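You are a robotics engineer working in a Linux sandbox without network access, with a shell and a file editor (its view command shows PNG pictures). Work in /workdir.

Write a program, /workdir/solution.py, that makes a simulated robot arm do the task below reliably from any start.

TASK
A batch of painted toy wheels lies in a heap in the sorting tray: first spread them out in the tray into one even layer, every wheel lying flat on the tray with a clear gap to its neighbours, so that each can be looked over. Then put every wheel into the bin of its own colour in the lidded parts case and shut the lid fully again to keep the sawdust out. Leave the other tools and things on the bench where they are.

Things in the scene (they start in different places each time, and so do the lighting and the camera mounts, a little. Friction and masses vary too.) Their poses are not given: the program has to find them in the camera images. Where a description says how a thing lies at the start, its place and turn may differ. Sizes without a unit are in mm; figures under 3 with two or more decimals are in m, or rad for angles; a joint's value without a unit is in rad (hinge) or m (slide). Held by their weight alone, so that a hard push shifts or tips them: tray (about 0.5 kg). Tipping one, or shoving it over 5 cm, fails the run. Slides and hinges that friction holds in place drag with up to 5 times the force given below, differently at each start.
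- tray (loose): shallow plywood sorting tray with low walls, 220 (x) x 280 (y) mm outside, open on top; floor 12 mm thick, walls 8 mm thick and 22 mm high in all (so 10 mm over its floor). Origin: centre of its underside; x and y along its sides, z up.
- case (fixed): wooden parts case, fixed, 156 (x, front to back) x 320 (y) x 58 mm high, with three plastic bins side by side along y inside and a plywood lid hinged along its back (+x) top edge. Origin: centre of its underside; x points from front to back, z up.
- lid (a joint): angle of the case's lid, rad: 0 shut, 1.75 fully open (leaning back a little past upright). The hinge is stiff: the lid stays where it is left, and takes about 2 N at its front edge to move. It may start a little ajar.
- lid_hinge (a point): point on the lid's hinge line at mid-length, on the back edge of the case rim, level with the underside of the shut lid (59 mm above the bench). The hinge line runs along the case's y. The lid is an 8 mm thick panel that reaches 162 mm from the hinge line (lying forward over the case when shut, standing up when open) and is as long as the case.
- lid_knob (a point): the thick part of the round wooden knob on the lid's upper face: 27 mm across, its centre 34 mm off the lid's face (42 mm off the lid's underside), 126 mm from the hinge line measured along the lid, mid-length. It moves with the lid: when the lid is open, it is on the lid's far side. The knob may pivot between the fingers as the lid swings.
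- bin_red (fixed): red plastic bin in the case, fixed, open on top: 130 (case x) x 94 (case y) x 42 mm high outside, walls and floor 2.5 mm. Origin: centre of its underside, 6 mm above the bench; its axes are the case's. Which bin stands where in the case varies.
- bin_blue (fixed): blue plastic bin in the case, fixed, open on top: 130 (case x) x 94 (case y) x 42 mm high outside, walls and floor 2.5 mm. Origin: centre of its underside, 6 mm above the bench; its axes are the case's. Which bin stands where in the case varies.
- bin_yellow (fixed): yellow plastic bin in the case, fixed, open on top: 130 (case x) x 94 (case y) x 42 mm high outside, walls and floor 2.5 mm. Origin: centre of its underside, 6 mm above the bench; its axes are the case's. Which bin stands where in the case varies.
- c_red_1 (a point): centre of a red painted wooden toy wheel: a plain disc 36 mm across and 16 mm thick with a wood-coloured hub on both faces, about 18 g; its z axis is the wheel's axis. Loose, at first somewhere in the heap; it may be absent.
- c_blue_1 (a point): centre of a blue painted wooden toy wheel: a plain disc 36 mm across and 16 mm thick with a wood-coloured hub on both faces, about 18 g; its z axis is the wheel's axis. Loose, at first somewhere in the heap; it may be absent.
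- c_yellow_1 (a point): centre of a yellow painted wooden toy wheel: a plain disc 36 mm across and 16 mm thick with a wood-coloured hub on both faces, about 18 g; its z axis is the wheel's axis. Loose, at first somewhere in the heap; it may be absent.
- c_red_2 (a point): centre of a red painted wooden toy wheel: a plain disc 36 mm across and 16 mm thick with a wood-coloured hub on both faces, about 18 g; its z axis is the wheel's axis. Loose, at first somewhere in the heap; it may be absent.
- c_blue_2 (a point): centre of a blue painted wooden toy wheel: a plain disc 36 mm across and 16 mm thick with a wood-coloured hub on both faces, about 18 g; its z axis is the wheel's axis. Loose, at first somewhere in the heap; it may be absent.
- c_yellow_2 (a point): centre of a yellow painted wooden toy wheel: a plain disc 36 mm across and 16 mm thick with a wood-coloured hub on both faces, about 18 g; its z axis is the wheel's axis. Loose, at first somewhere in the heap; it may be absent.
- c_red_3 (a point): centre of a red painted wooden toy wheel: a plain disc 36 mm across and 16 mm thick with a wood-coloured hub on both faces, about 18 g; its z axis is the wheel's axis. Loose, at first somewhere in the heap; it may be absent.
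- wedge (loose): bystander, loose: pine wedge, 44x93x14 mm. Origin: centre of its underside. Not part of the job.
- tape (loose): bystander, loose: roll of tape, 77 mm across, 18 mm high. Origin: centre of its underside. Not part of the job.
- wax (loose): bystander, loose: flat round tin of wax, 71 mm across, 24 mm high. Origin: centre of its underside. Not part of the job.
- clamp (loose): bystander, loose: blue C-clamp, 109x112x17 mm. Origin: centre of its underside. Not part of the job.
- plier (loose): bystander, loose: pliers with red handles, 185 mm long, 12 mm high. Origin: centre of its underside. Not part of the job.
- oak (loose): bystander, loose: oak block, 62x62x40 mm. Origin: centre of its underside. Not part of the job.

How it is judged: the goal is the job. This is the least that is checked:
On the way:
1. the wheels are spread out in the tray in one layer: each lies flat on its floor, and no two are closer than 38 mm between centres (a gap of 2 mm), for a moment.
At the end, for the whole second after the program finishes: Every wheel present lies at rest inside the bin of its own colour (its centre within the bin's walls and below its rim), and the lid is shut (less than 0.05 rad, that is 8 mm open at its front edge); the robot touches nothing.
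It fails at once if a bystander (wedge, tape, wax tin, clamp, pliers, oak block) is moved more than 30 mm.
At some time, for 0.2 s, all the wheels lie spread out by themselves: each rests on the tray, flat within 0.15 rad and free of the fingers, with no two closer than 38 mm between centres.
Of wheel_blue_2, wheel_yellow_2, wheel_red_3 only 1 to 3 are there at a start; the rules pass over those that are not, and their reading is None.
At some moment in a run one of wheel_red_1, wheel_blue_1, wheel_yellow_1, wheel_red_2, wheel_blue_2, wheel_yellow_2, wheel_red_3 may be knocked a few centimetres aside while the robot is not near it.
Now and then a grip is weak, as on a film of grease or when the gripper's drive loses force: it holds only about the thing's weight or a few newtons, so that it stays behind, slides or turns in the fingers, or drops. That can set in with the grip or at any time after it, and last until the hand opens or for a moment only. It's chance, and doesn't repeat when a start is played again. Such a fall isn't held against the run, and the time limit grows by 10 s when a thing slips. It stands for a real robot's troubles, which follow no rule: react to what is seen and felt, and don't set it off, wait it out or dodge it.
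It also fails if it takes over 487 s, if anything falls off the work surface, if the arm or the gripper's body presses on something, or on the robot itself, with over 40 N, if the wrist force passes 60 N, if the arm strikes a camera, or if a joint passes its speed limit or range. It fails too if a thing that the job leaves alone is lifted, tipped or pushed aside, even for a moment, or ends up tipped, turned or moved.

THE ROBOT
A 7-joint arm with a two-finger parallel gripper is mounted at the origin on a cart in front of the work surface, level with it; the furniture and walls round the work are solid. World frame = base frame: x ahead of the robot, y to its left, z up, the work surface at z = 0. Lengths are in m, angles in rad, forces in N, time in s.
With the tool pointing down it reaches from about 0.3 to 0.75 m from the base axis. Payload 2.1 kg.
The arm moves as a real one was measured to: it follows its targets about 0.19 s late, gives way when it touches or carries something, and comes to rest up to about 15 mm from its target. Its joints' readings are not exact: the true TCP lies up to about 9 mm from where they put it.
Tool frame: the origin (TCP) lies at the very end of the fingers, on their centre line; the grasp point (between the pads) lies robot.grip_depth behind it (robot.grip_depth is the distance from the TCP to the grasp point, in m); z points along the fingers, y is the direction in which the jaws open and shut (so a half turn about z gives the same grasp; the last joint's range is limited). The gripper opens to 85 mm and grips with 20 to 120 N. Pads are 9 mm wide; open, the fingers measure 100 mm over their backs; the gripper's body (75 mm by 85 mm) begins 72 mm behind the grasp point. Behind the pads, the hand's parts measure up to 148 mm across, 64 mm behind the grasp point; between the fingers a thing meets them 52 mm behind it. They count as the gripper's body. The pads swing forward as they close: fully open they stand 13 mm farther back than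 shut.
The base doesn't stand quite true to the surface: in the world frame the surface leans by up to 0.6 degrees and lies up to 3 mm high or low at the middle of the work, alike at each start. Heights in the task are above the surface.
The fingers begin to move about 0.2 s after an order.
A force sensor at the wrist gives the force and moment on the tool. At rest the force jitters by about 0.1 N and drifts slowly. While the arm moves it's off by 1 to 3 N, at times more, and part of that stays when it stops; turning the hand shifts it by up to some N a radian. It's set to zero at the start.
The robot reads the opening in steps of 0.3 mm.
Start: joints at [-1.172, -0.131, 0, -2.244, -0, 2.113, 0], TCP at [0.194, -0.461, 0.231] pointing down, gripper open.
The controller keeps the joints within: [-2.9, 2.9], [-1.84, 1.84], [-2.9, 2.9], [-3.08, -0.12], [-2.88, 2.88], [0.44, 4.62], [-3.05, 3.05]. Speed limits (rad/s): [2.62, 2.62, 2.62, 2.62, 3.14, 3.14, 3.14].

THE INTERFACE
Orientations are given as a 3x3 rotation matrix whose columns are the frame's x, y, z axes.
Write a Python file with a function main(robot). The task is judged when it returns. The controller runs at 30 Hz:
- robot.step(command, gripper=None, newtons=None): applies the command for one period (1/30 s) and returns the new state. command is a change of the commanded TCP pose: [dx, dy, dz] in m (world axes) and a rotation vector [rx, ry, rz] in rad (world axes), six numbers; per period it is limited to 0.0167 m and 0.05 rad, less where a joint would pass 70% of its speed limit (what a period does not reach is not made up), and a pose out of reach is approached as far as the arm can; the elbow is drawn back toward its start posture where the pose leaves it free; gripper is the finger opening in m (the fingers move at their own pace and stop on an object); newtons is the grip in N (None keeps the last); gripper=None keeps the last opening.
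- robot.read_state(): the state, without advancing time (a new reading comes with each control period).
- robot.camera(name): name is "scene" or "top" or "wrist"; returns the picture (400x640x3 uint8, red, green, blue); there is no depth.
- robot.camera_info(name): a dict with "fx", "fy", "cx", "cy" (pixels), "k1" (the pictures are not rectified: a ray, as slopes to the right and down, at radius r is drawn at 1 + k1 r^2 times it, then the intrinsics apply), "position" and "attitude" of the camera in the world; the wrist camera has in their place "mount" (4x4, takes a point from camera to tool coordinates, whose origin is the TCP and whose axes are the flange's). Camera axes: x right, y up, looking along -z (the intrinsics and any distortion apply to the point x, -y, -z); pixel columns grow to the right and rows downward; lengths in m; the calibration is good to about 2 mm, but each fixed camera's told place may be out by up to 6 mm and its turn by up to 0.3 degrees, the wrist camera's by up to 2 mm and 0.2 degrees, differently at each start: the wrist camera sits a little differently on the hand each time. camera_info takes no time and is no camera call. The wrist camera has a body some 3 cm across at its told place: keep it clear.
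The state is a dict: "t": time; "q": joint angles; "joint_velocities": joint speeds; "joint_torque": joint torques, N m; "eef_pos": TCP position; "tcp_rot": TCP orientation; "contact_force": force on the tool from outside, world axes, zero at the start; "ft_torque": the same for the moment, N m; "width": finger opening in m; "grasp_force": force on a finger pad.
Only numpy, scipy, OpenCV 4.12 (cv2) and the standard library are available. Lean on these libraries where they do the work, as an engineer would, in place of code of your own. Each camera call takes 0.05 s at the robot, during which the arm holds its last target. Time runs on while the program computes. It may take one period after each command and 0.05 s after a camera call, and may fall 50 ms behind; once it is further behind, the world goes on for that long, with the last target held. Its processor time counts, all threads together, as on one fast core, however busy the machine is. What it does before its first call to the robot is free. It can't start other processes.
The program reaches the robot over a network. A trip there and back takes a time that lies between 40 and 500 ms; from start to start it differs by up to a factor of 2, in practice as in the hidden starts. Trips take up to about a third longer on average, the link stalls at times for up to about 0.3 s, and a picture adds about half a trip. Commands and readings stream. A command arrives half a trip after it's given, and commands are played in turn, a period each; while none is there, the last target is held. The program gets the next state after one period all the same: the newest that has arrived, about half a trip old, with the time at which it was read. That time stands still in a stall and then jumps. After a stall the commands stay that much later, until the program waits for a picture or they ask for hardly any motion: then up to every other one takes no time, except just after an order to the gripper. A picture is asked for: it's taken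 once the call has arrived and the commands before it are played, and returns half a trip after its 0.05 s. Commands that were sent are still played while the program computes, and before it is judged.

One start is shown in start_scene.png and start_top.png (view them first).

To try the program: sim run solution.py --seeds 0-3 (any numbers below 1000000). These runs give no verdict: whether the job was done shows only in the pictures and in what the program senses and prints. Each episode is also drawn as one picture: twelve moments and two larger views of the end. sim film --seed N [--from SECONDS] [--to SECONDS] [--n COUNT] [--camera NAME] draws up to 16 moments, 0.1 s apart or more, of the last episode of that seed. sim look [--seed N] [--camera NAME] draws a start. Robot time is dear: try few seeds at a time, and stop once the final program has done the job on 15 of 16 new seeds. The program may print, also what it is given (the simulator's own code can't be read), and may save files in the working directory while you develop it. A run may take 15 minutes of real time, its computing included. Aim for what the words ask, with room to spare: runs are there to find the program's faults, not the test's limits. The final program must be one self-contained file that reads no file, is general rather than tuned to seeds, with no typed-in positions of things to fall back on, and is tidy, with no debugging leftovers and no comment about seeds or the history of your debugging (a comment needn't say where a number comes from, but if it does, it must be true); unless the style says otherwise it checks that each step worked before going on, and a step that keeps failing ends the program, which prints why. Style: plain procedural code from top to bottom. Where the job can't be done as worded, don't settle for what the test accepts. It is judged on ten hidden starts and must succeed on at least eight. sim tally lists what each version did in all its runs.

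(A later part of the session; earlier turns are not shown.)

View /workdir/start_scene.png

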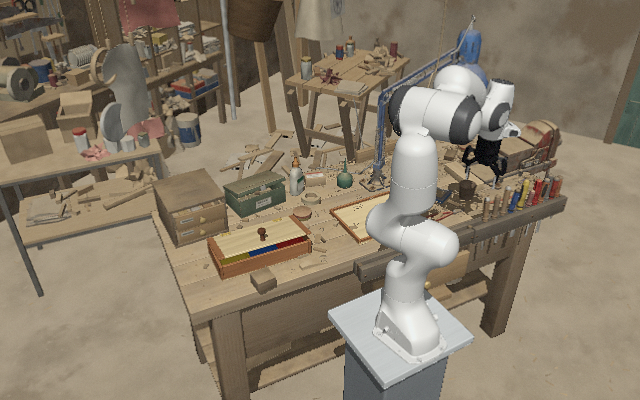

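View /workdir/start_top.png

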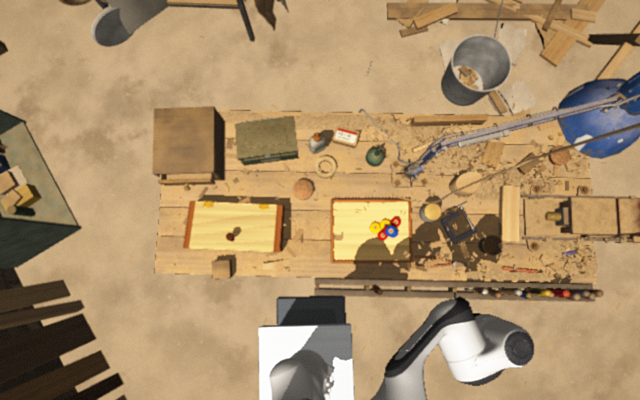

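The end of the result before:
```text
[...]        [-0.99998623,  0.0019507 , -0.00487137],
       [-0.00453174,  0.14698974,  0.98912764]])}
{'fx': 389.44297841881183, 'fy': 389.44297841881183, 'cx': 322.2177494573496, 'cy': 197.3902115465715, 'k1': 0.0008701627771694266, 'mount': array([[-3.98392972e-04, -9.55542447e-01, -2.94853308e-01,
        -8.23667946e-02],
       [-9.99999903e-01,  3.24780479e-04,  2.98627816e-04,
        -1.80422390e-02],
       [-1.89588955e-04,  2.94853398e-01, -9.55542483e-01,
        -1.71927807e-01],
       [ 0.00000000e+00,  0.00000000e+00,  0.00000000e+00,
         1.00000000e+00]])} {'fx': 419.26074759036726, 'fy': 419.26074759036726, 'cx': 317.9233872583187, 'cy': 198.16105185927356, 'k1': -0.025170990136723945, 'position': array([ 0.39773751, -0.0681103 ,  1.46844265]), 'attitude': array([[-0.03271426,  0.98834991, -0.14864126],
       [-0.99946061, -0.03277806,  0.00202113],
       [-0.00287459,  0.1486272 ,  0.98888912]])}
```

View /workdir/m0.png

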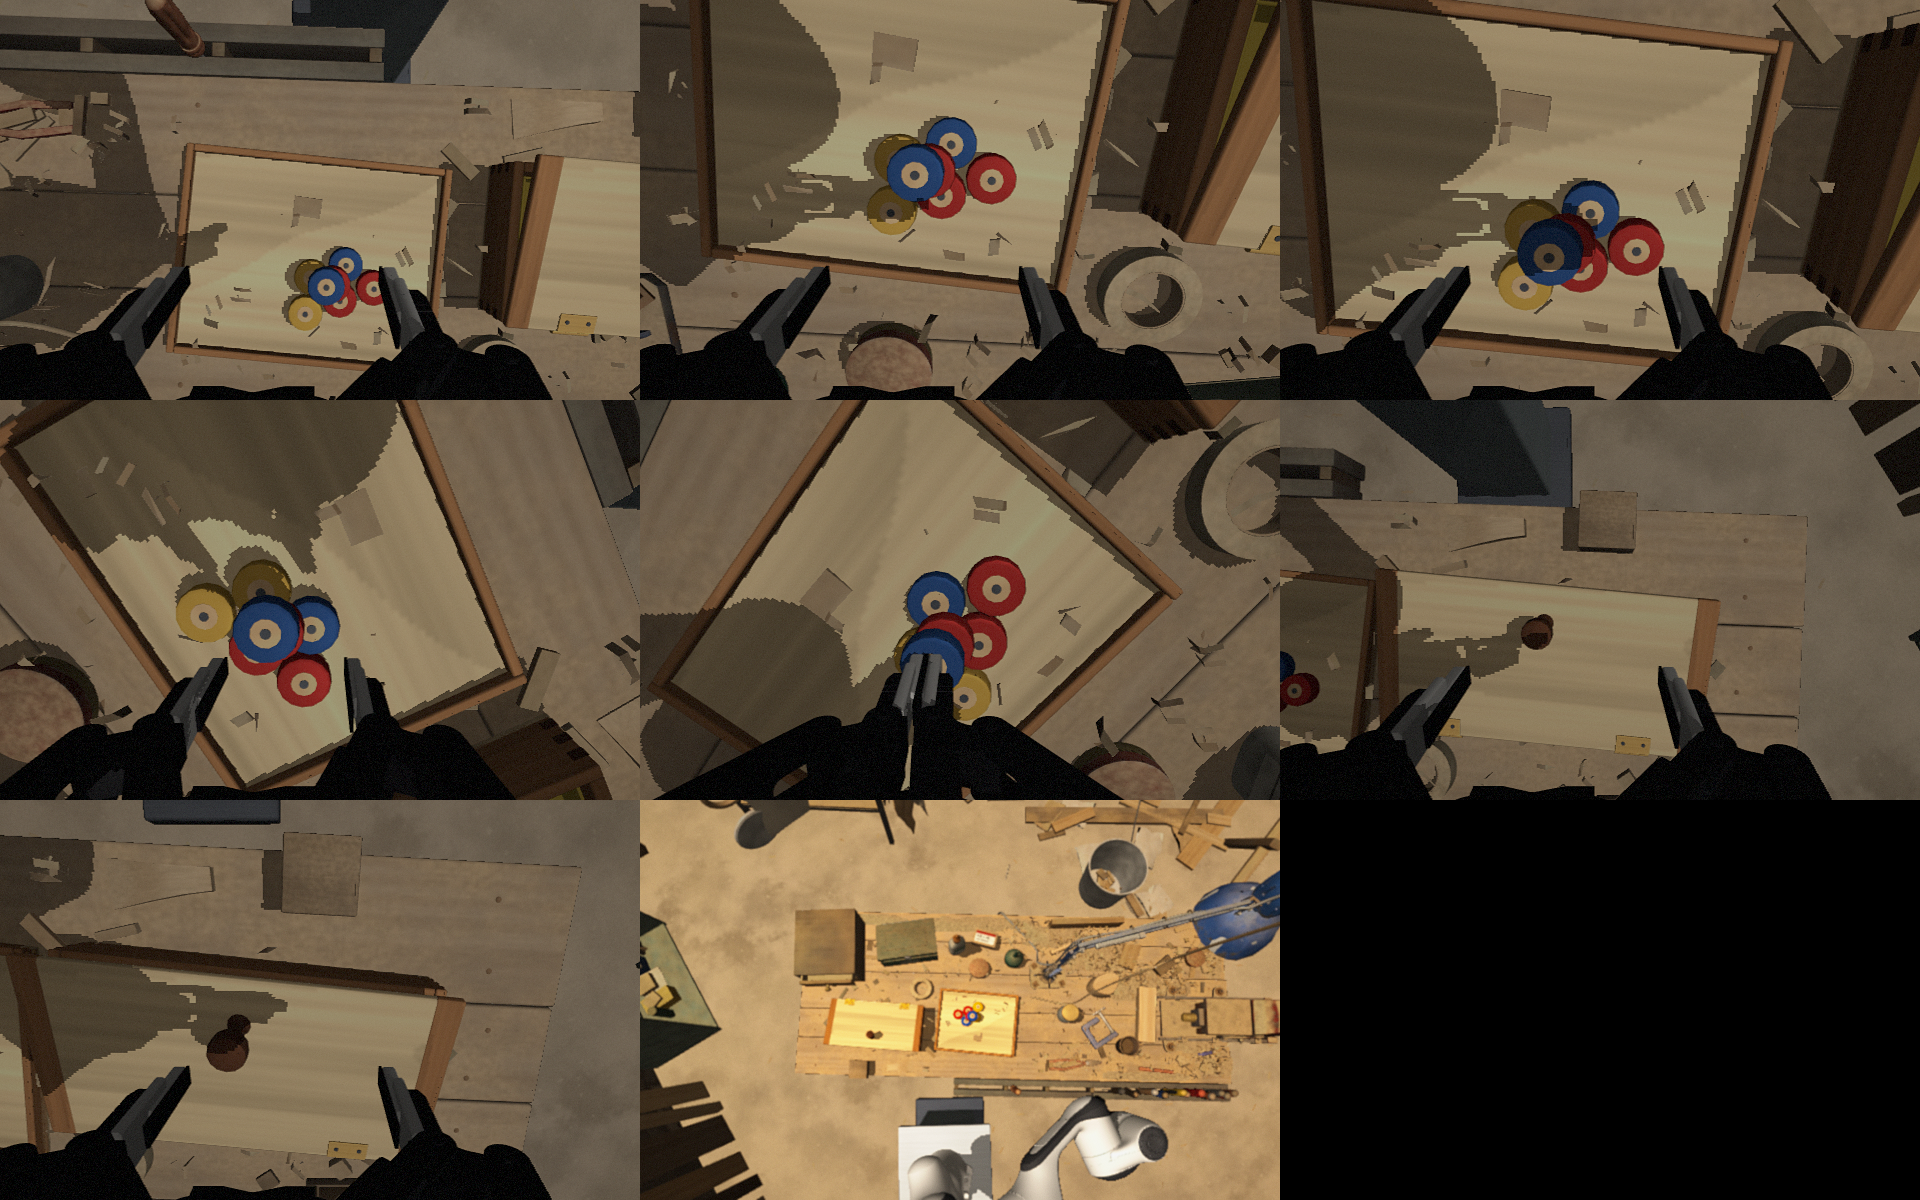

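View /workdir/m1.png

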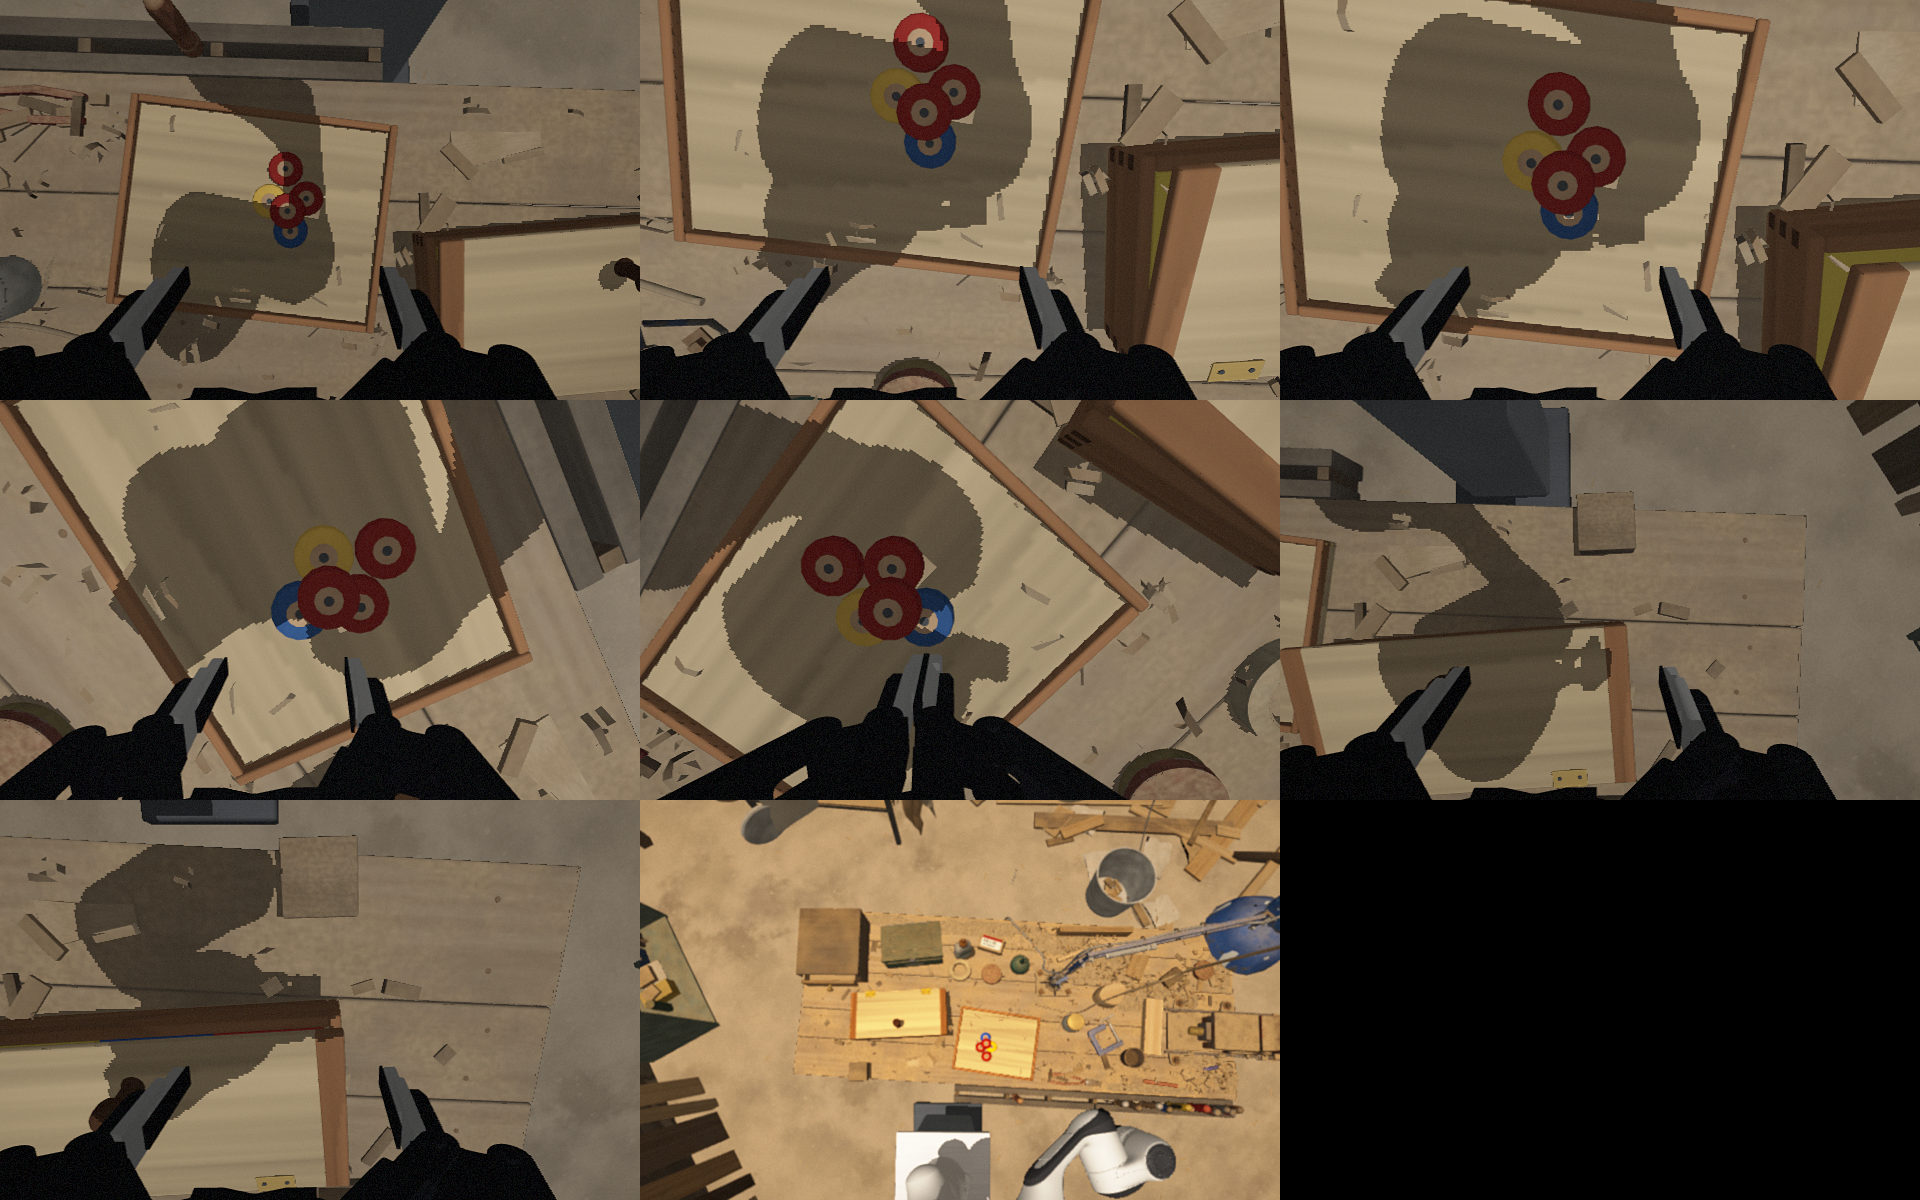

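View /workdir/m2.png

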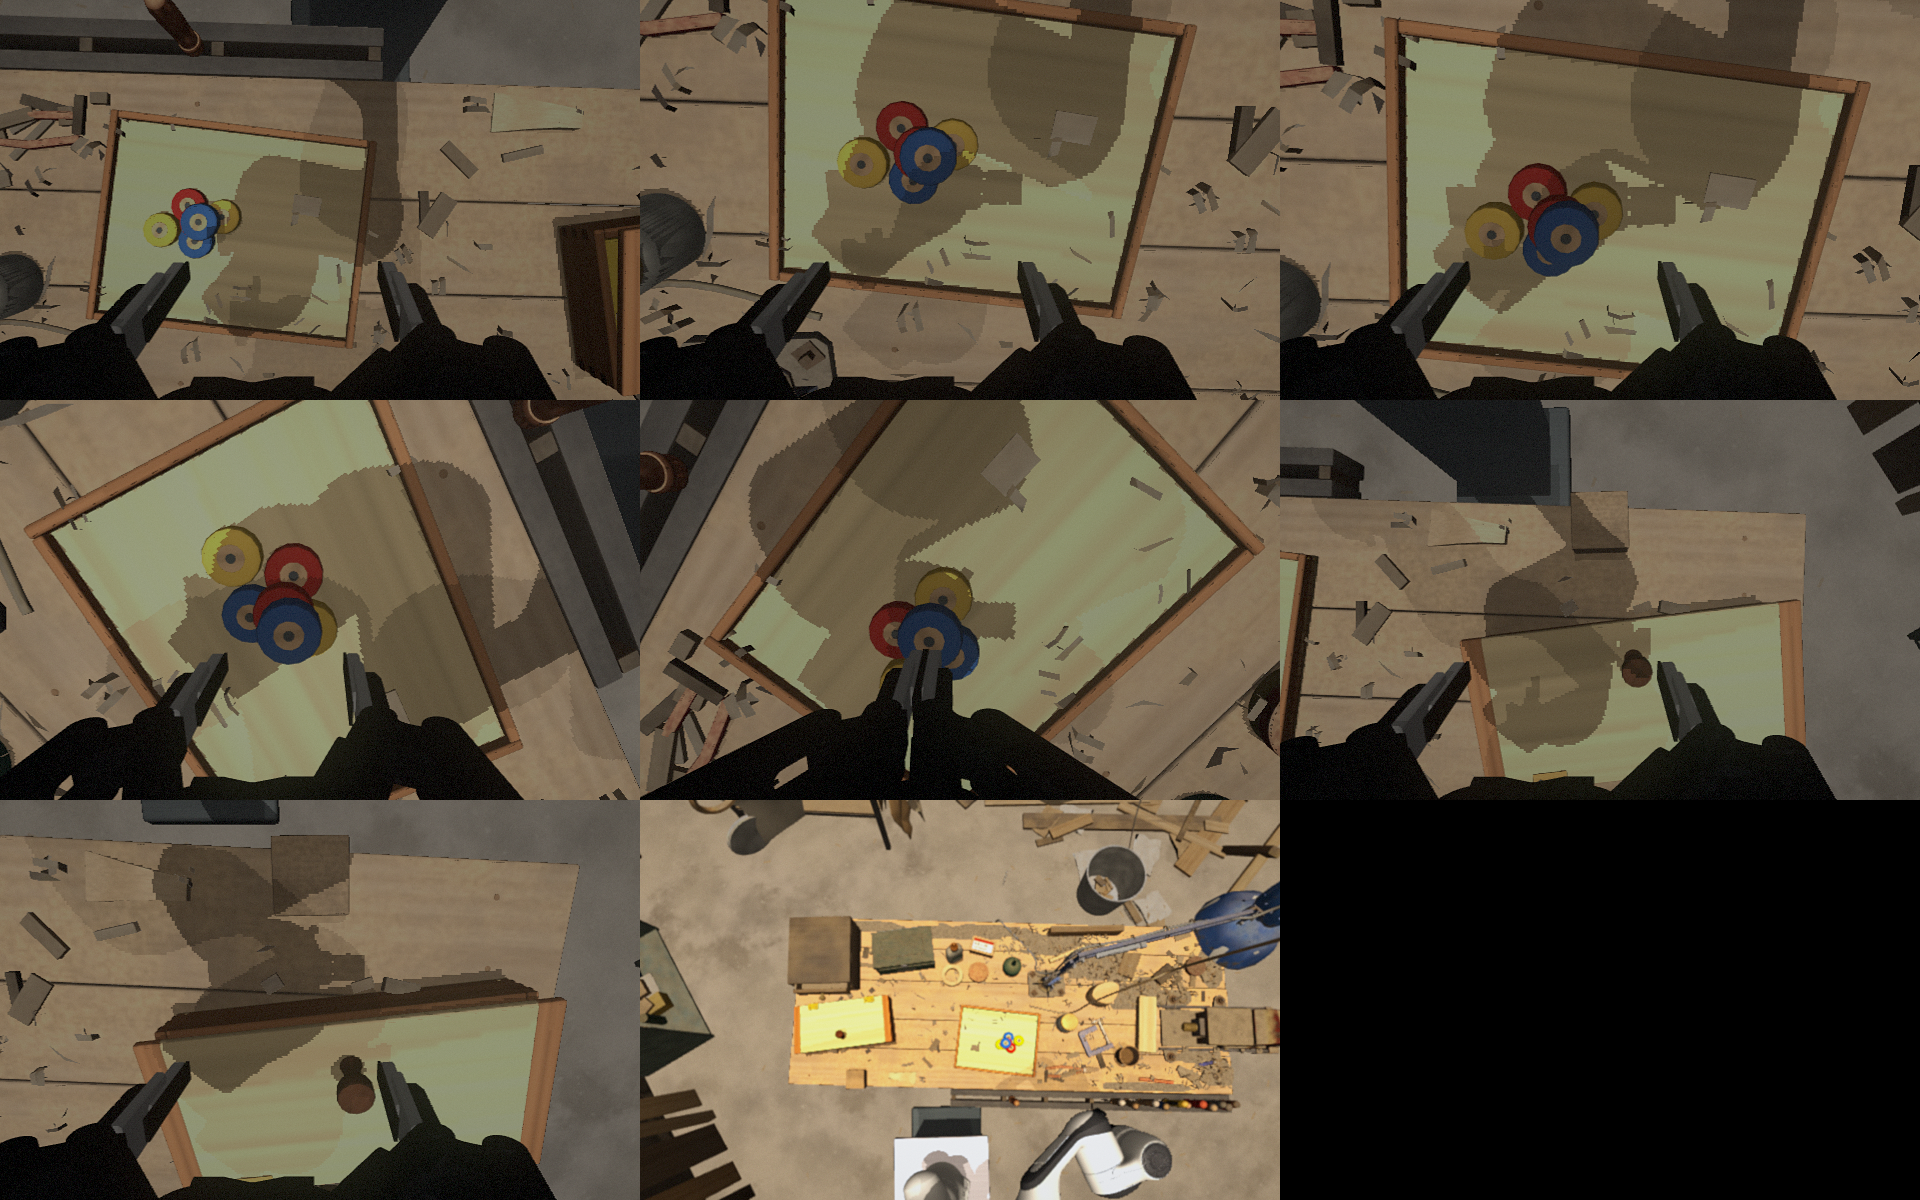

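```bash
cd /workdir; cat > a1.py <<'E'
import numpy as np,pickle,glob,cv2
from scipy.spatial.transform import Rotation as Rot
np.set_printoptions(precision=4,suppress=True,linewidth=170)
DH=[(0,.333,0),(0,0,-np.pi/2),(0,.316,np.pi/2),(.0825,0,np.pi/2),(-.0825,.384,-np.pi/2),(0,0,np.pi/2),(.088,0,np.pi/2)]
def fk(q):
    T=np.eye(4);Z=[];O=[]
    for (a,d,al),t in zip(DH,q):
        c,s,ca,sa=np.cos(t),np.sin(t),np.cos(al),np.sin(al)
        T=T@np.array([[c,-s,0,a],[s*ca,c*ca,-sa,-d*sa],[s*sa,c*sa,ca,d*ca],[0,0,0,1]]);Z.append(T[:3,2]);O.append(T[:3,3])
    return T,np.array(Z),np.array(O)
if __name__=='__main__':
  for f in sorted(glob.glob('d/e2*')):
    inf,top,pics,log=pickle.load(open(f,'rb'))
    s=log[300][2];T,Z,O=fk(s['q']);print(T[:3,:3].T@(s['eef_pos']-T[:3,3]),T[:3,:3].T@s['tcp_rot'])
    t=np.array([l[2]['t'] for l in log]);print(np.unique(np.round(np.diff(t),2),return_counts=True))
    P=np.array([l[0] for l in log]);M=np.array([l[2]['eef_pos'] for l in log])
    print('lag',np.argmin([np.mean((P[:-k]-M[k:])**2) for k in range(1,30)])+1)
    for i in range(1,len(log)):
        if np.allclose(P[i],P[i-23]) and np.allclose(log[i][1],log[i-23][1]) and (i==len(log)-1 or not np.allclose(P[i],P[i+1]) or not np.allclose(log[i][1],log[i+1][1])):
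            p,R,s=log[i];T,Z,O=fk(s['q']);J=np.vstack([np.cross(Z,s['eef_pos']-O).T,Z.T])
            e=np.r_[s['eef_pos']-p,Rot.from_matrix(s['tcp_rot']@R.T).as_rotvec()]
            print(i,s['q'],np.linalg.pinv(J)@e*1000,np.sign(np.round(s['q']-log[i-36][2]['q'],3)))
    print([round(l[2]['width']*1000) for l in log[250:470:2]])
  import matplotlib
E
python3 a1.py
python3 -c "
import cv2,numpy as np,pickle,glob
o=[]
for k,f in enumerate(sorted(glob.glob('d/e2*'))):
    inf,top,pics,log=pickle.load(open(f,'rb'))
    im=pics[2][0][60:320,160:420]
    g=cv2.GaussianBlur(im.astype(np.float32),(0,0),0.7)
    ch=g/g.sum(2,keepdims=True)
    a=np.clip(im*1.6,0,255); b=np.clip((ch-.33)*900+128,0,255); s=np.clip((g[...,1]-g[...,2])/(g[...,1]+g[...,2]+4)*500,0,255)[...,None].repeat(3,2)
    o.append(cv2.resize(np.hstack([a,b,s]).astype(np.uint8),None,fx=2.2,fy=2.2,interpolation=cv2.INTER_NEAREST))
cv2.imwrite('m.png',np.vstack(o)[...,::-1])"
```

View /workdir/m.png

```text
[ 0.     -0.      0.2984] [[ 1. -0.  0.]
 [ 0.  1. -0.]
 [-0.  0.  1.]]
(array([0.  , 0.01, 0.02, 0.03, 0.04, 0.05, 0.06, 0.18, 0.51, 0.52, 0.53, 0.54, 0.57]), array([  4,   2,  87, 404, 156,  21,   1,   1,   1,   2,   2,   1,   1]))
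lag 15
74 [-0.7955 -0.3563  0.1736 -2.3504  0.0515  2.0059 -0.138 ] [ -5.5601  10.0752   7.7678  -4.0173 -13.3518  21.9131  23.2861] [ 1. -1.  1. -1.  1. -1. -1.]
128 [-0.4525  0.0677  0.2089 -1.9395 -0.0737  1.7277 -0.2006] [ -1.4966 -12.1284  -1.0208 -27.4262  13.66    30.2158  14.5866] [ 1.  1.  1.  1. -1. -1. -1.]
182 [-0.3057  0.2027  0.1343 -2.1145 -0.0494  2.3014 -0.1518] [  0.3022   8.9301  -2.8839   7.1195 -13.6097 -11.8499  -4.724 ] [ 1.  1. -1. -1.  1.  1.  1.]
219 [-0.2733  0.1834  0.0865 -2.2682 -0.0413  2.4369 -0.1518] [  3.6092  21.5349  -5.1619  21.0788 -17.7461 -13.396   16.333 ] [ 1. -1. -1. -1.  1.  1.  0.]
286 [-0.2819  0.1833  0.0958 -2.2682 -0.0412  2.437  -1.1448] [  4.1073  21.3796  -5.0547  21.0598 -15.2032 -13.3837  21.6855] [-1.  0.  1.  0.  0.  0. -1.]
396 [-0.1236  0.1832 -0.0652 -2.2683  0.0027  2.4369  0.7935] [ -1.2992  21.6647  -2.6411  20.8597 -13.0016 -13.2466 -10.3226] [ 1.  0. -1.  0.  1.  0.  1.]
432 [-0.1301  0.1832 -0.0566 -2.2683  0.0027  2.4369  0.796 ] [ -0.6599  16.8732  -1.7893  13.8351 -11.4604 -11.1191  -9.632 ] [-1.  0.  1.  0.  0.  0.  1.]
468 [-0.1451  0.1832 -0.0408 -2.2683  0.0027  2.437   0.7977] [ -1.2222  12.1479  -1.1312   6.8404  -7.9114  -8.9931 -11.1667] [-1.  0.  1.  0.  0.  0.  1.]
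504 [-0.1534  0.1832 -0.0318 -2.2683  0.0027  2.437   0.799 ] [ -1.5428   7.3492  -0.7508  -0.1782  -5.8614  -6.8456 -12.0404] [-1.  0.  1.  0.  0.  0.  1.]
540 [-0.1598  0.1832 -0.0246 -2.2669  0.0027  2.437   0.8001] [ -1.8219   2.5042  -0.4371  -5.8571  -4.1616  -4.6983 -12.7853] [-1.  0.  1.  1.  0.  0.  1.]
643 [ 0.2798  0.1875  0.1887 -1.7098  0.0811  1.6388  0.4698] [  1.7953 -17.5916  -2.7402 -33.4935 -14.8441  29.5353  16.0197] [ 1.  1. -1.  1.  1. -1. -1.]
683 [ 0.3923 -0.0074  0.1427 -2.1881  0.0226  2.1636  0.5197] [ -2.2394  17.1672  -2.505   17.3821  18.0088 -17.6293 -17.2261] [ 1. -1. -1. -1. -1.  1.  1.]
[55, 55, 55, 55, 55, 55, 55, 55, 55, 55, 55, 55, 55, 55, 55, 55, 55, 55, 55, 55, 55, 55, 55, 55, 55, 55, 50, 39, 30, 20, 9, 0, 0, 0, 0, 0, 0, 0, 0, 0, 0, 0, 0, 0, 0, 0, 0, 0, 0, 0, 0, 0, 0, 0, 0, 0, 0, 0, 0, 0, 0, 0, 0, 0, 0, 0, 0, 0, 0, 0, 0, 0, 0, 0, 0, 0, 0, 0, 0, 0, 0, 6, 16, 26, 36, 46, 56, 66, 76, 84, 85, 85, 85, 85, 85, 85, 85, 85, 85, 85, 85, 85, 85, 85, 85, 85, 85, 85, 85, 85]
[ 0.     -0.      0.2984] [[ 1. -0.  0.]
 [ 0.  1. -0.]
 [-0.  0.  1.]]
(array([0.  , 0.01, 0.02, 0.03, 0.04, 0.05, 0.06, 0.07, 0.63, 0.64, 0.66, 0.67, 0.68, 0.89]), array([  3,   6, 121, 340, 152,  47,   8,   1,   1,   1,   1,   2,   1,   1]))
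lag 18
74 [-0.8006 -0.3563  0.1794 -2.3501  0.0515  2.0058 -0.1379] [ -5.6416  10.4494   9.0127  -3.7189 -15.2605  21.8664  24.9113] [ 1. -1.  1. -1.  1. -1. -1.]
128 [-0.4518  0.0677  0.2082 -1.9395 -0.0737  1.7277 -0.2006] [ -1.5005 -12.1196  -1.029  -27.4269  13.6094  30.213   14.5962] [ 1.  1.  1.  1. -1. -1. -1.]
177 [-0.3795  0.1366  0.118  -2.2095 -0.0411  2.33   -0.2233] [  3.5315  14.5259  -3.8418  10.6103 -20.0607 -11.3604  24.1247] [ 1.  1. -1. -1.  1.  1. -1.]
214 [-0.3583  0.1185  0.0736 -2.3592 -0.034   2.4632 -0.2486] [  3.2828  21.5573  -4.3826  20.443  -21.1603 -13.2418  25.2063] [ 1. -1. -1. -1.  1.  1. -1.]
281 [-0.3559  0.1185  0.0715 -2.3592 -0.0329  2.4632 -1.2489] [  3.3451  21.5612  -4.1754  20.4038 -20.4978 -13.2379  25.1356] [ 0.  0.  0.  0.  1.  0. -1.]
391 [-0.2522  0.1185 -0.0348 -2.3592 -0.0098  2.4632  0.7032] [ -1.3745  21.714   -2.7331  20.2275 -14.7461 -12.9566 -10.1142] [ 1.  0. -1.  0.  1.  0.  1.]
427 [-0.2522  0.1185 -0.0348 -2.3592 -0.0098  2.4632  0.7039] [ -1.9161  16.9556  -3.3014  13.5909 -14.9401 -11.0616 -10.3243] [0. 0. 0. 0. 0. 0. 1.]
463 [-0.2523  0.1185 -0.031  -2.3592 -0.0098  2.4632  0.707 ] [ -0.5106  12.1904  -2.1219   6.942  -14.7517  -9.2144  -8.4724] [0. 0. 1. 0. 0. 0. 1.]
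499 [-0.2575  0.1185 -0.0248 -2.3592 -0.0098  2.4632  0.7085] [ -0.5556   7.4436  -1.9906   0.3007 -13.9166  -7.3456  -8.747 ] [-1.  0.  1.  0.  0.  0.  1.]
535 [-0.2606  0.1185 -0.0206 -2.3583 -0.0098  2.4632  0.7097] [ -0.6195   2.673   -1.9277  -5.4215 -13.3503  -5.4722  -8.9776] [-1.  0.  1.  1.  0.  0.  1.]
645 [ 0.2711  0.1881  0.1982 -1.7097  0.0794  1.6389  0.4711] [  1.7651 -17.3775  -2.7493 -33.2989 -14.8216  29.5141  15.9962] [ 1.  1. -1.  1.  1. -1. -1.]
685 [ 0.387  -0.0075  0.1479 -2.1881  0.0227  2.1637  0.5198] [ -2.3099  17.1495  -2.5746  17.363   17.9577 -17.5745 -17.0216] [ 1. -1. -1. -1. -1.  1.  1.]
[55, 55, 55, 55, 55, 55, 55, 55, 55, 55, 55, 55, 55, 55, 55, 55, 55, 55, 55, 55, 55, 55, 55, 55, 55, 50, 38, 28, 16, 7, 0, 0, 0, 0, 0, 0, 0, 0, 0, 0, 0, 0, 0, 0, 0, 0, 0, 0, 0, 0, 0, 0, 0, 0, 0, 0, 0, 0, 0, 0, 0, 0, 0, 0, 0, 0, 0, 0, 0, 0, 0, 0, 0, 0, 0, 0, 0, 0, 0, 0, 9, 16, 28, 37, 50, 58, 68, 79, 85, 85, 85, 85, 85, 85, 85, 85, 85, 85, 85, 85, 85, 85, 85, 85, 85, 85, 85, 85, 85, 85]
[ 0.     -0.      0.2984] [[ 1. -0.  0.]
 [ 0.  1. -0.]
 [-0.  0.  1.]]
(array([0.  , 0.01, 0.02, 0.03, 0.04, 0.05, 0.23, 0.59, 0.6 , 0.61, 0.62, 0.78]), array([  5,   1,  77, 483,  96,  34,   1,   1,   2,   1,   2,   1]))
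lag 17
74 [-0.7988 -0.3563  0.1773 -2.3503  0.0515  2.0059 -0.138 ] [ -5.6481  10.2433   8.5163  -3.8656 -14.5905  21.8896  24.2845] [ 1. -1.  1. -1.  1. -1. -1.]
128 [-0.4523  0.0674  0.2086 -1.9399 -0.0743  1.7277 -0.2006] [ -1.5574 -12.4147  -1.114  -27.7724  13.0356  30.1828  14.5696] [ 1.  1.  1.  1. -1. -1. -1.]
181 [-0.4902  0.1622  0.0681 -2.1685 -0.0343  2.3166 -0.3888] [  4.0623   9.5223  -3.9721   8.9185 -18.7879 -13.1845  23.5295] [-1.  1. -1. -1.  1.  1. -1.]
218 [-0.4892  0.1536  0.0351 -2.3098 -0.0291  2.4492 -0.4227] [  5.3261  21.7115  -4.1682  21.1606 -20.2706 -13.5954  26.0233] [ 1. -1. -1. -1.  1.  1. -1.]
285 [-0.5126  0.1535  0.058  -2.3099 -0.0291  2.4492 -1.4214] [  4.4386  21.5179  -3.6831  20.9554 -15.6282 -13.5061  24.0082] [-1.  0.  1.  0.  0.  0. -1.]
395 [-0.3995  0.1535 -0.0589 -2.3101 -0.0019  2.4492  0.5266] [ -1.0665  21.4935  -2.4693  20.6117 -13.6465 -13.2196  -9.8961] [ 1.  0. -1.  0.  1.  0.  1.]
431 [-0.4014  0.1535 -0.0536 -2.3101 -0.0019  2.4492  0.53  ] [ -0.1202  17.0755  -1.6592  14.2889 -13.0796 -11.3692  -8.5849] [-1.  0.  1.  0.  0.  0.  1.]
467 [-0.4147  0.1535 -0.0388 -2.3101 -0.0019  2.4492  0.5324] [ -0.6066  12.7261  -1.308    7.9865 -10.2744  -9.5177  -9.925 ] [-1.  0.  1.  0.  0.  0.  1.]
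503 [-0.4225  0.1535 -0.0293 -2.3101 -0.0019  2.4492  0.5346] [ -0.8434   8.3251  -1.0151   1.6636  -8.4522  -7.6576 -10.6881] [-1.  0.  1.  0.  0.  0.  1.]
539 [-0.427   0.1535 -0.0232 -2.3099 -0.0019  2.4493  0.5366] [ -1.0024   3.8891  -0.8301  -4.4516  -7.2747  -5.7252 -11.1835] [-1.  0.  1.  0.  0.  0.  1.]
664 [ 0.2539  0.1892  0.2172 -1.7094  0.076   1.6392  0.4736] [  1.6604 -17.0227  -2.798  -32.9655 -14.7394  29.4713  15.9201] [ 1.  1. -1.  1.  1. -1. -1.]
704 [ 0.3755 -0.0075  0.1595 -2.1881  0.023   2.1637  0.5199] [ -2.2019  17.1293  -2.4641  17.3248  17.8524 -17.6071 -16.6257] [ 1. -1. -1. -1. -1.  1.  1.]
[55, 55, 55, 55, 55, 55, 55, 55, 55, 55, 55, 55, 55, 55, 55, 55, 55, 55, 55, 55, 55, 55, 55, 55, 55, 55, 52, 44, 33, 23, 13, 3, 0, 0, 0, 0, 0, 0, 0, 0, 0, 0, 0, 0, 0, 0, 0, 0, 0, 0, 0, 0, 0, 0, 0, 0, 0, 0, 0, 0, 0, 0, 0, 0, 0, 0, 0, 0, 0, 0, 0, 0, 0, 0, 0, 0, 0, 0, 0, 0, 0, 2, 12, 23, 33, 44, 53, 62, 73, 83, 85, 85, 85, 85, 85, 85, 85, 85, 85, 85, 85, 85, 85, 85, 85, 85, 85, 85, 85, 85]
Traceback (most recent call last):
  File "/workdir/a1.py", line 24, in <module>
    import matplotlib
ModuleNotFoundError: No module named 'matplotlib'
```

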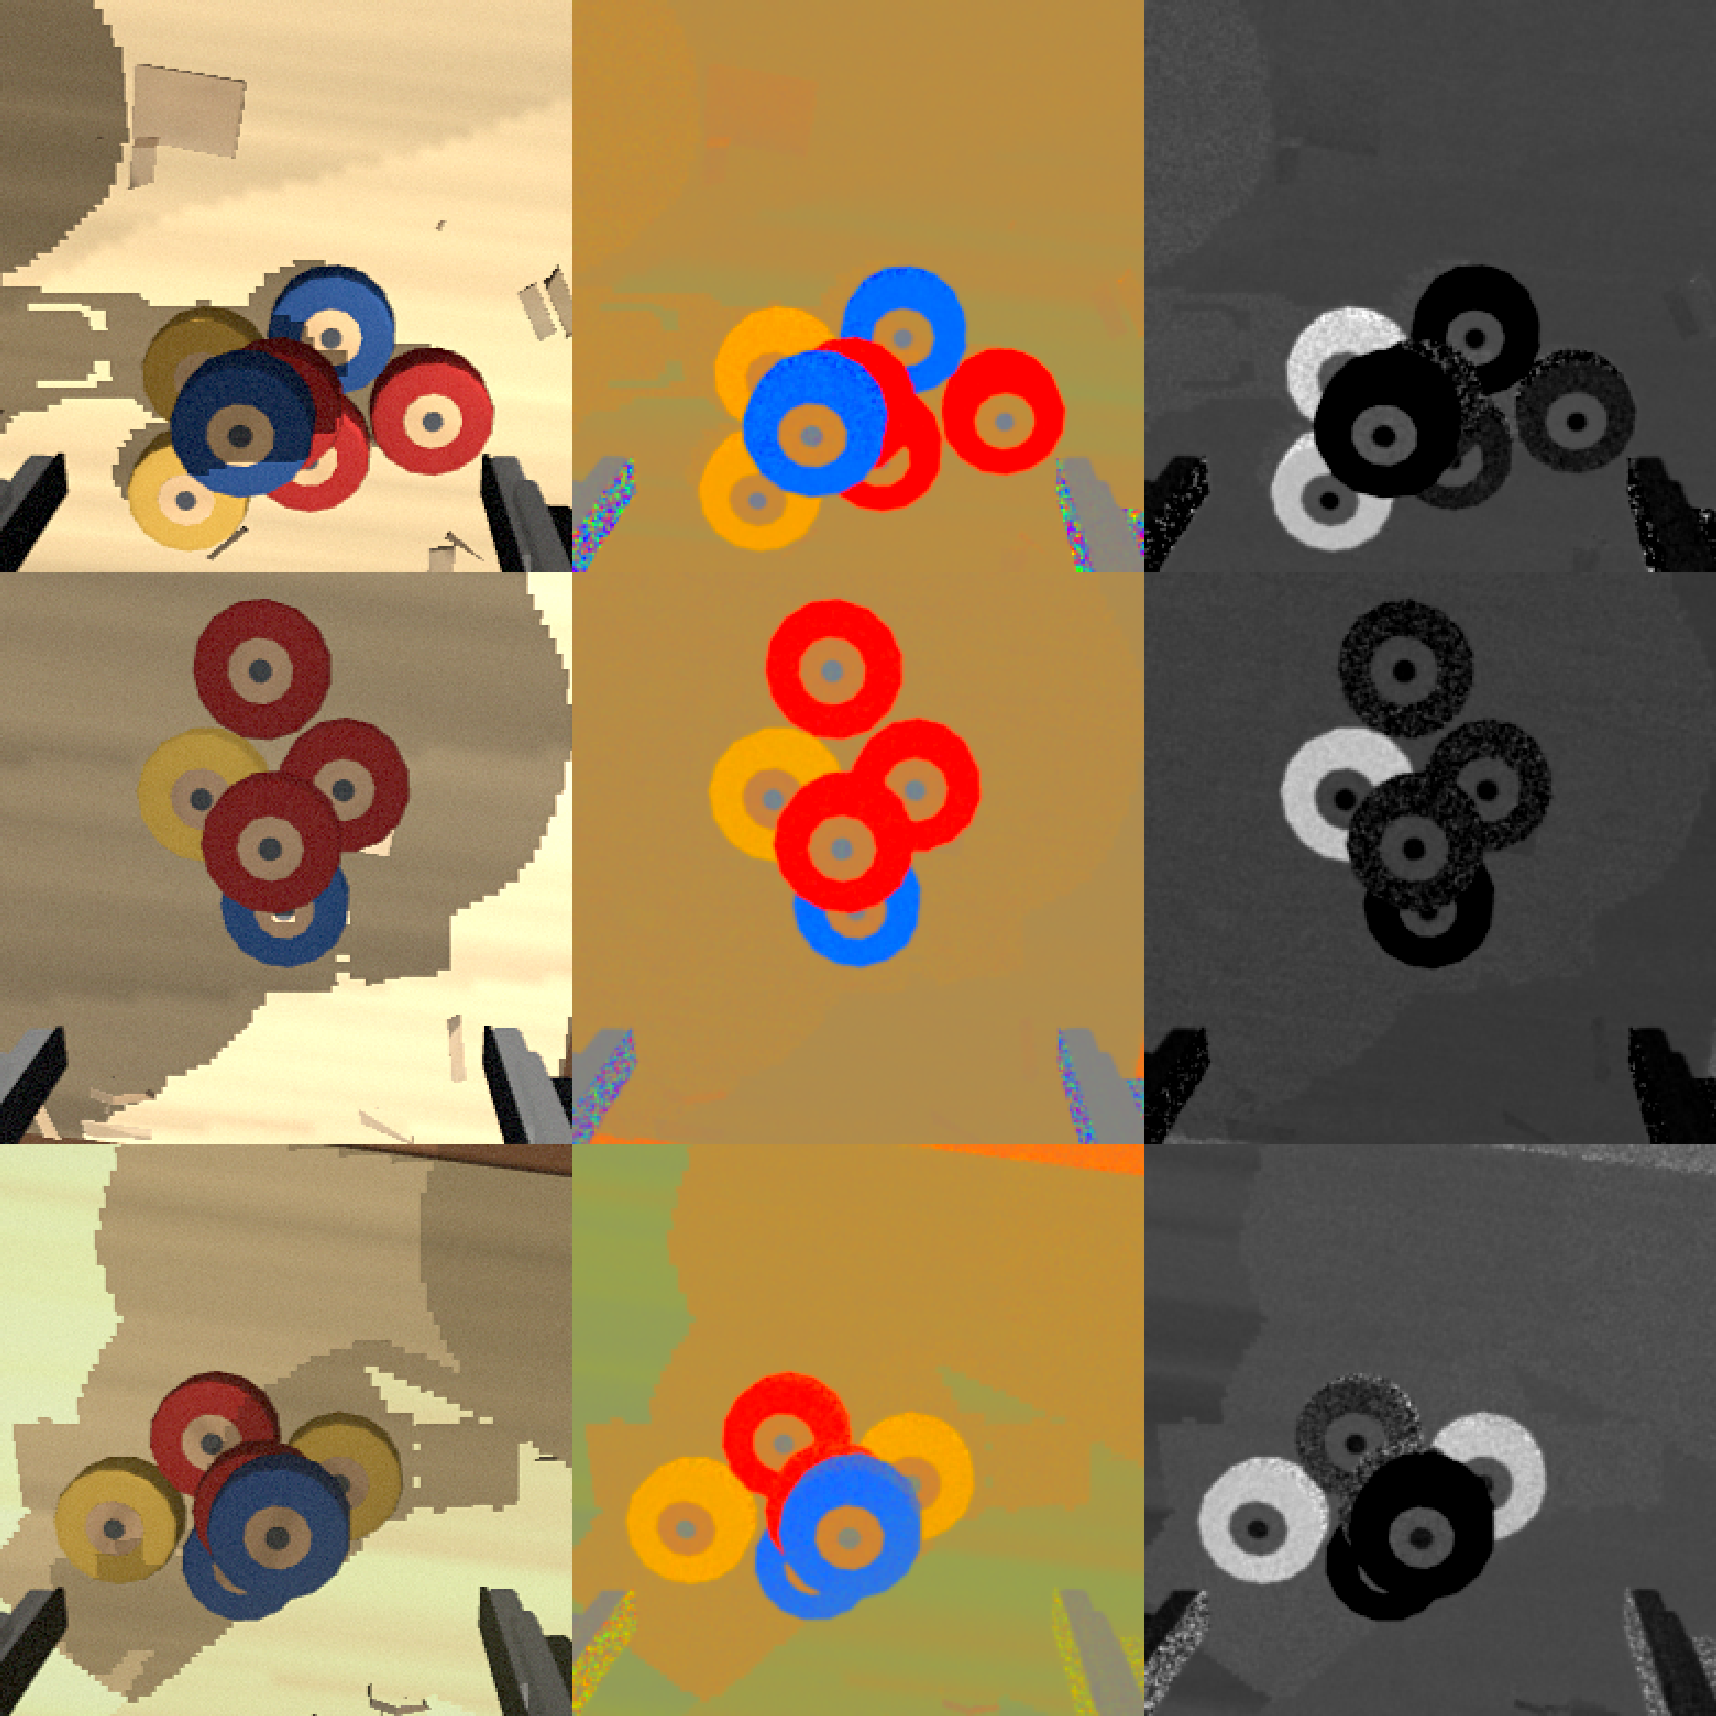

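```bash
cd /workdir; cat > e3.py <<'E'
import numpy as np, cv2, pickle, time
from scipy.spatial.transform import Rotation as Rot
def down(yaw,tilt=0):
    return Rot.from_euler('z',yaw).as_matrix()@np.diag([1.,-1,-1])@Rot.from_euler('y',tilt).as_matrix()
def main(robot):
    s=robot.read_state(); C={'p':s['eef_pos'].copy(),'R':s['tcp_rot'].copy()}
    log=[];rest=[]
    def step(d,g=None):
        s=robot.step(d,g); C['p']=C['p']+d[:3]; C['R']=Rot.from_rotvec(d[3:]).as_matrix()@C['R']
        log.append((C['p'].copy(),C['R'].copy(),s)); return s
    def move(p,R,v=0.2,g=None):
        dp=np.array(p)-C['p']; dr=Rot.from_matrix(R@C['R'].T).as_rotvec()
        n=int(30*max(0.6,1.57*np.linalg.norm(dp)/v,1.57*np.linalg.norm(dr)/1.1))
        u=np.diff(0.5-0.5*np.cos(np.linspace(0,np.pi,n+1)))
        for k in u: step(np.r_[dp*k,dr*k],g)
        for _ in range(27): s=step(np.zeros(6))
        rest.append(len(log)-1)
    rng=np.random.default_rng(0)
    move([0.36,-0.25,0.28],down(-0.5))
    for c,yaw in (([0.42,-0.2,0.13],0),([0.56,-0.12,0.13],1),([0.45,-0.03,0.13],-1),([0.45,0.1,0.25],0),([0.5,0.3,0.22],0),([0.58,0.25,0.24],0)):
        for k in range(9):
            move(np.array(c)+rng.uniform(-.03,.03,3),Rot.from_rotvec(rng.uniform(-.1,.1,3)*(k%2)).as_matrix()@down(yaw))
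    pickle.dump((log,rest),open('d/e3.pkl','wb'))
E
sim run e3.py --seeds 1
cat > a2.py <<'E'
from a1 import *
from scipy.optimize import least_squares
log,rest=pickle.load(open('d/e3.pkl','rb'))
D=[]
for a,i in zip(rest[:-1],rest[1:]):
    p,R,s=log[i];T,Z,O=fk(s['q']);J=np.vstack([np.cross(Z,s['eef_pos']-O).T,Z.T])
    e=np.r_[s['eef_pos']-p,Rot.from_matrix(s['tcp_rot']@R.T).as_rotvec()]
    Q=np.array([l[2]['q'] for l in log[a:i+1]]); sg=np.zeros(7)
    for d in np.diff(Q,axis=0): sg=np.clip(sg+d/0.002,-1,1)
    D.append((s['q'],J,e,sg,T,Z,O))
def model(x,d):
    q,J,e,sg,T,Z,O=d
    Jf=np.vstack([np.cross(Z,T[:3,3]+T[:3,2]*x[16]-O).T,Z.T])
    K=np.diag(np.array([40,30,50,25,35,25,10.]))+Jf.T@np.diag([x[14]]*3+[x[15]]*3)@Jf
    return -J@np.linalg.solve(K,x[:7]*sg+x[7:14])
W=np.array([1000]*3+[300]*3)
r=least_squares(lambda x:np.concatenate([(model(x,d)-d[2])*W for d in D]),np.r_[[.5]*7,[0]*7,400,15,.107],loss='soft_l1',x_scale='jac')
print(r.x);E=np.array([model(r.x,d)-d[2] for d in D]);print(np.std([d[2] for d in D],0)*1000,E.std(0)*1000)
for d,e in zip(D,E):print(np.round(d[3],1),np.round(e*1000,1))
E
python3 a2.py
```

```text
seed 1: ran (91.91 s, 0.05 s of it while the program computed)
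  peaks (forces smoothed over 0.04 s; joint_speed as a share of its limit): {'wrist_N': 1.36, 'joint_speed': 0.37}
seed 1 drawn, picture: /workdir/pics/film_5_1.png
1 run
[   0.5103    1.2675    0.7569    1.4698    0.8973    0.4856    0.4455    0.8376   -1.7607    0.2161    1.544    -0.0175    0.1924   -0.0583 1158.9629   19.9928
    0.0626]
[ 3.4787  3.1057  1.144  15.6986 11.4301 12.5799] [1.0526 1.6951 1.0213 6.6606 3.1905 3.9691]
[ 1.  1. -1. -1. -1.  1. -1.] [ 2.8 -1.5  1.2  0.8  2.4  2. ]
[ 1. -1. -1.  1.  1. -1.  1.] [ 0.   0.7 -0.2  0.8  0.4 -2. ]
[ 1. -0. -1.  1. -1.  1. -1.] [-0.8 -0.6  0.8 -4.1 -4.6  1.2]
[ 1. -1.  1. -1. -1.  1.  1.] [-0.6  0.6 -0.1 -0.9 -0.8  1.2]
[ 0.9 -1.  -1.   1.   1.  -1.  -1. ] [-0.3 -0.6 -2.2  0.5  1.  -1.6]
[ 0.6  1.  -1.  -1.   1.   1.  -1. ] [ 1.8 -1.8  2.1  0.3  1.4 -1.8]
[ 1. -1.  1. -1. -1. -1.  1.] [ 0.3 -0.5 -1.3  0.6  2.8  0.4]
[-1.  1. -1.  1.  1.  1. -1.] [-0.1  0.2 -0.3 -1.9 -1.2 -0.7]
[ 0. -1.  1. -1. -1. -1.  1.] [-0.  -0.1 -1.   1.3  3.5 -0.4]
[ 1.  1.  1.  1. -1. -1. -1.] [-0.4 -0.5  0.  -2.3  2.5  2.2]
[ 1.  1. -1. -1.  1.  1. -1.] [-0.4 -0.2 -0.3 -0.3  0.9 -0.3]
[ 1. -1. -1. -1.  1. -1.  1.] [ -2.1  -4.3   0.9 -17.9   5.9   5.7]
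[ 1.   0.8 -1.   1.  -1.  -1.  -1. ] [ 0.5  0.1 -1.  -0.7  2.3  2. ]
[-1.  1. -1.  1.  1. -1.  1.] [ 0.3  1.  -0.   2.   1.2 -1.7]
[-1. -1.  1. -1.  1.  1. -1.] [-1.3 -1.3  0.1 -1.3 -1.2 -1.7]
[ 1.   1.   0.1  1.  -1.   1.   1. ] [-1.4 -0.4  0.6 -0.3  3.2 -0.5]
[-1.  -1.  -1.  -1.   1.  -1.   0.2] [ 0.4 -0.3 -0.8  3.  -0.6  8.5]
[ 1.  1.  1.  1. -1.  1. -0.] [-0.4  0.5  0.4 -3.2 -0.2 -5.3]
[ 1. -1.  1. -1. -0.  1.  1.] [ 0.3 -1.3 -0.8 -3.5 -1.4 -0.9]
[-0.  1.  1.  1. -1. -1.  1.] [ 0.7  0.6  0.6 -0.8 -0.3 -0.4]
[ 0. -1. -1. -1.  1.  1. -1.] [ 0.5  0.1 -0.9 -0.6 -1.4 -0.4]
[-0.   1.  -0.   1.  -1.   1.  -0.3] [-0.3 -1.1  0.3 -2.4 -2.5 -8. ]
[ 1.  -1.   1.   0.2  1.  -0.   0. ] [-2.4  0.9 -0.7 -0.3 -5.2 -0.8]
[-1.  1. -1.  1.  1. -1.  1.] [ 0.8 -0.2 -0.5  1.2  0.8 -3. ]
[ 1. -1.  1. -1.  0.  1.  1.] [-0.1 -0.2 -0.6  1.5 -2.5  0.5]
[-1. -1. -1. -1.  1.  1. -1.] [ 0.4 -0.3 -1.4 -2.  -2.4 -1. ]
[-1.  1.  1.  1. -1. -1.  1.] [ 1.1 -0.1  0.2 -1.1 -0.5 -0.8]
[ 1.  -1.   0.5  1.  -1.  -1.  -1. ] [-0.1  4.7  0.7 21.6  5.8 -3. ]
[-1.  1. -1. -1.  1.  1. -1.] [-0.1  0.9  0.2 -0.5  0.3 -1.4]
[ 1.  1.  1.  1. -1. -1.  1.] [ 1.   0.5  0.4 -0.2  0.5  0.1]
[-1.   1.  -1.  -1.  -0.4 -0.3  0.2] [ 1.9  5.4  0.3 21.  -5.2  6.6]
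[ 1.  -1.   0.9 -1.   0.  -0.   1. ] [ -0.9  -4.1   0.1 -12.    9.1   1.9]
[-1. -1. -1. -1. -1.  1. -1.] [ 1.   1.2 -0.8 -3.4  1.   1.1]
[ 0.  1.  1.  1. -0.  1.  1.] [-1.3  2.2  1.4  5.3  1.7 -2. ]
[ 1. -1.  1.  1. -1. -1.  1.] [-0.1  0.6 -2.  -0.7  0.7  0. ]
[ 0.  -1.  -1.  -1.   1.   1.   0.9] [-0.1 -0.9 -0.1  2.5  1.6 16.7]
[ 1.  1. -1.  1.  1. -1.  1.] [  2.8  -3.2   0.2 -22.1 -13.2   5.1]
[ 1. -1. -1. -1.  1.  1.  1.] [-0.6  1.3 -0.1  1.8  0.7 -1.9]
[ 1.  1. -1.  1.  0.  1. -1.] [  0.   -2.9   0.8 -16.8  -1.6   4.7]
[ 1.  -1.   0.1 -1.   1.   1.  -1. ] [-0.8 -0.2  0.8  1.3 -0.8 -0.4]
[ 1.   0.8 -0.   1.  -1.  -1.   1. ] [ 0.9  1.5 -0.6  0.2 -0.  -1.2]
[-1.   1.  -1.  -1.   1.   1.   0.1] [ 0.3  0.7  2.6  4.3  0.6 11.1]
[-0.8  1.  -1.   1.  -1.  -1.  -1. ] [0.8 0.3 0.3 1.1 0.7 0.5]
[ 1.   0.6  0.   1.  -0.  -1.   1. ] [ 0.5  1.5 -0.8 -5.7 -3.   2. ]
[-1.  -1.  -0.5 -1.  -0.3  1.  -1. ] [ 1.2 -3.   0.4 -8.  -5.7  2.8]
[-1.   1.  -0.9  1.  -0.  -1.  -1. ] [-0.8  1.9  0.8  0.4 -0.1  2.3]
[-1. -1.  1.  1.  1. -1. -1.] [-0.7 -1.2 -1.6  1.1  0.6 -3.4]
[ 1.  1.  1.  1. -1. -1.  1.] [-0.1  1.1  0.4  0.6 -0.6 -1. ]
[ 1. -1. -0. -1. -1.  1.  1.] [-2.   0.6  2.  -0.  -0.2  0.2]
[ 1. -1.  1. -1.  1.  1.  0.] [-1.4  0.2  1.9  2.4  0.   2.1]
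[-1.   1.   0.2  1.   1.   1.  -1. ] [-0.9  0.9  0.1  1.8  3.7  0.5]
[ 1. -1.  1.  1. -1. -1.  1.] [-0.7 -0.2 -2.2  0.4  0.6 -1.6]
[ 0.  1. -1.  1. -1. -1.  1.] [-0.9  1.5  0.7  2.   0.  -0.6]
[ 1.  -1.   1.  -1.   1.   1.   0.1] [-0.8 -0.7  0.9  1.3 -0.1 -8.3]
```

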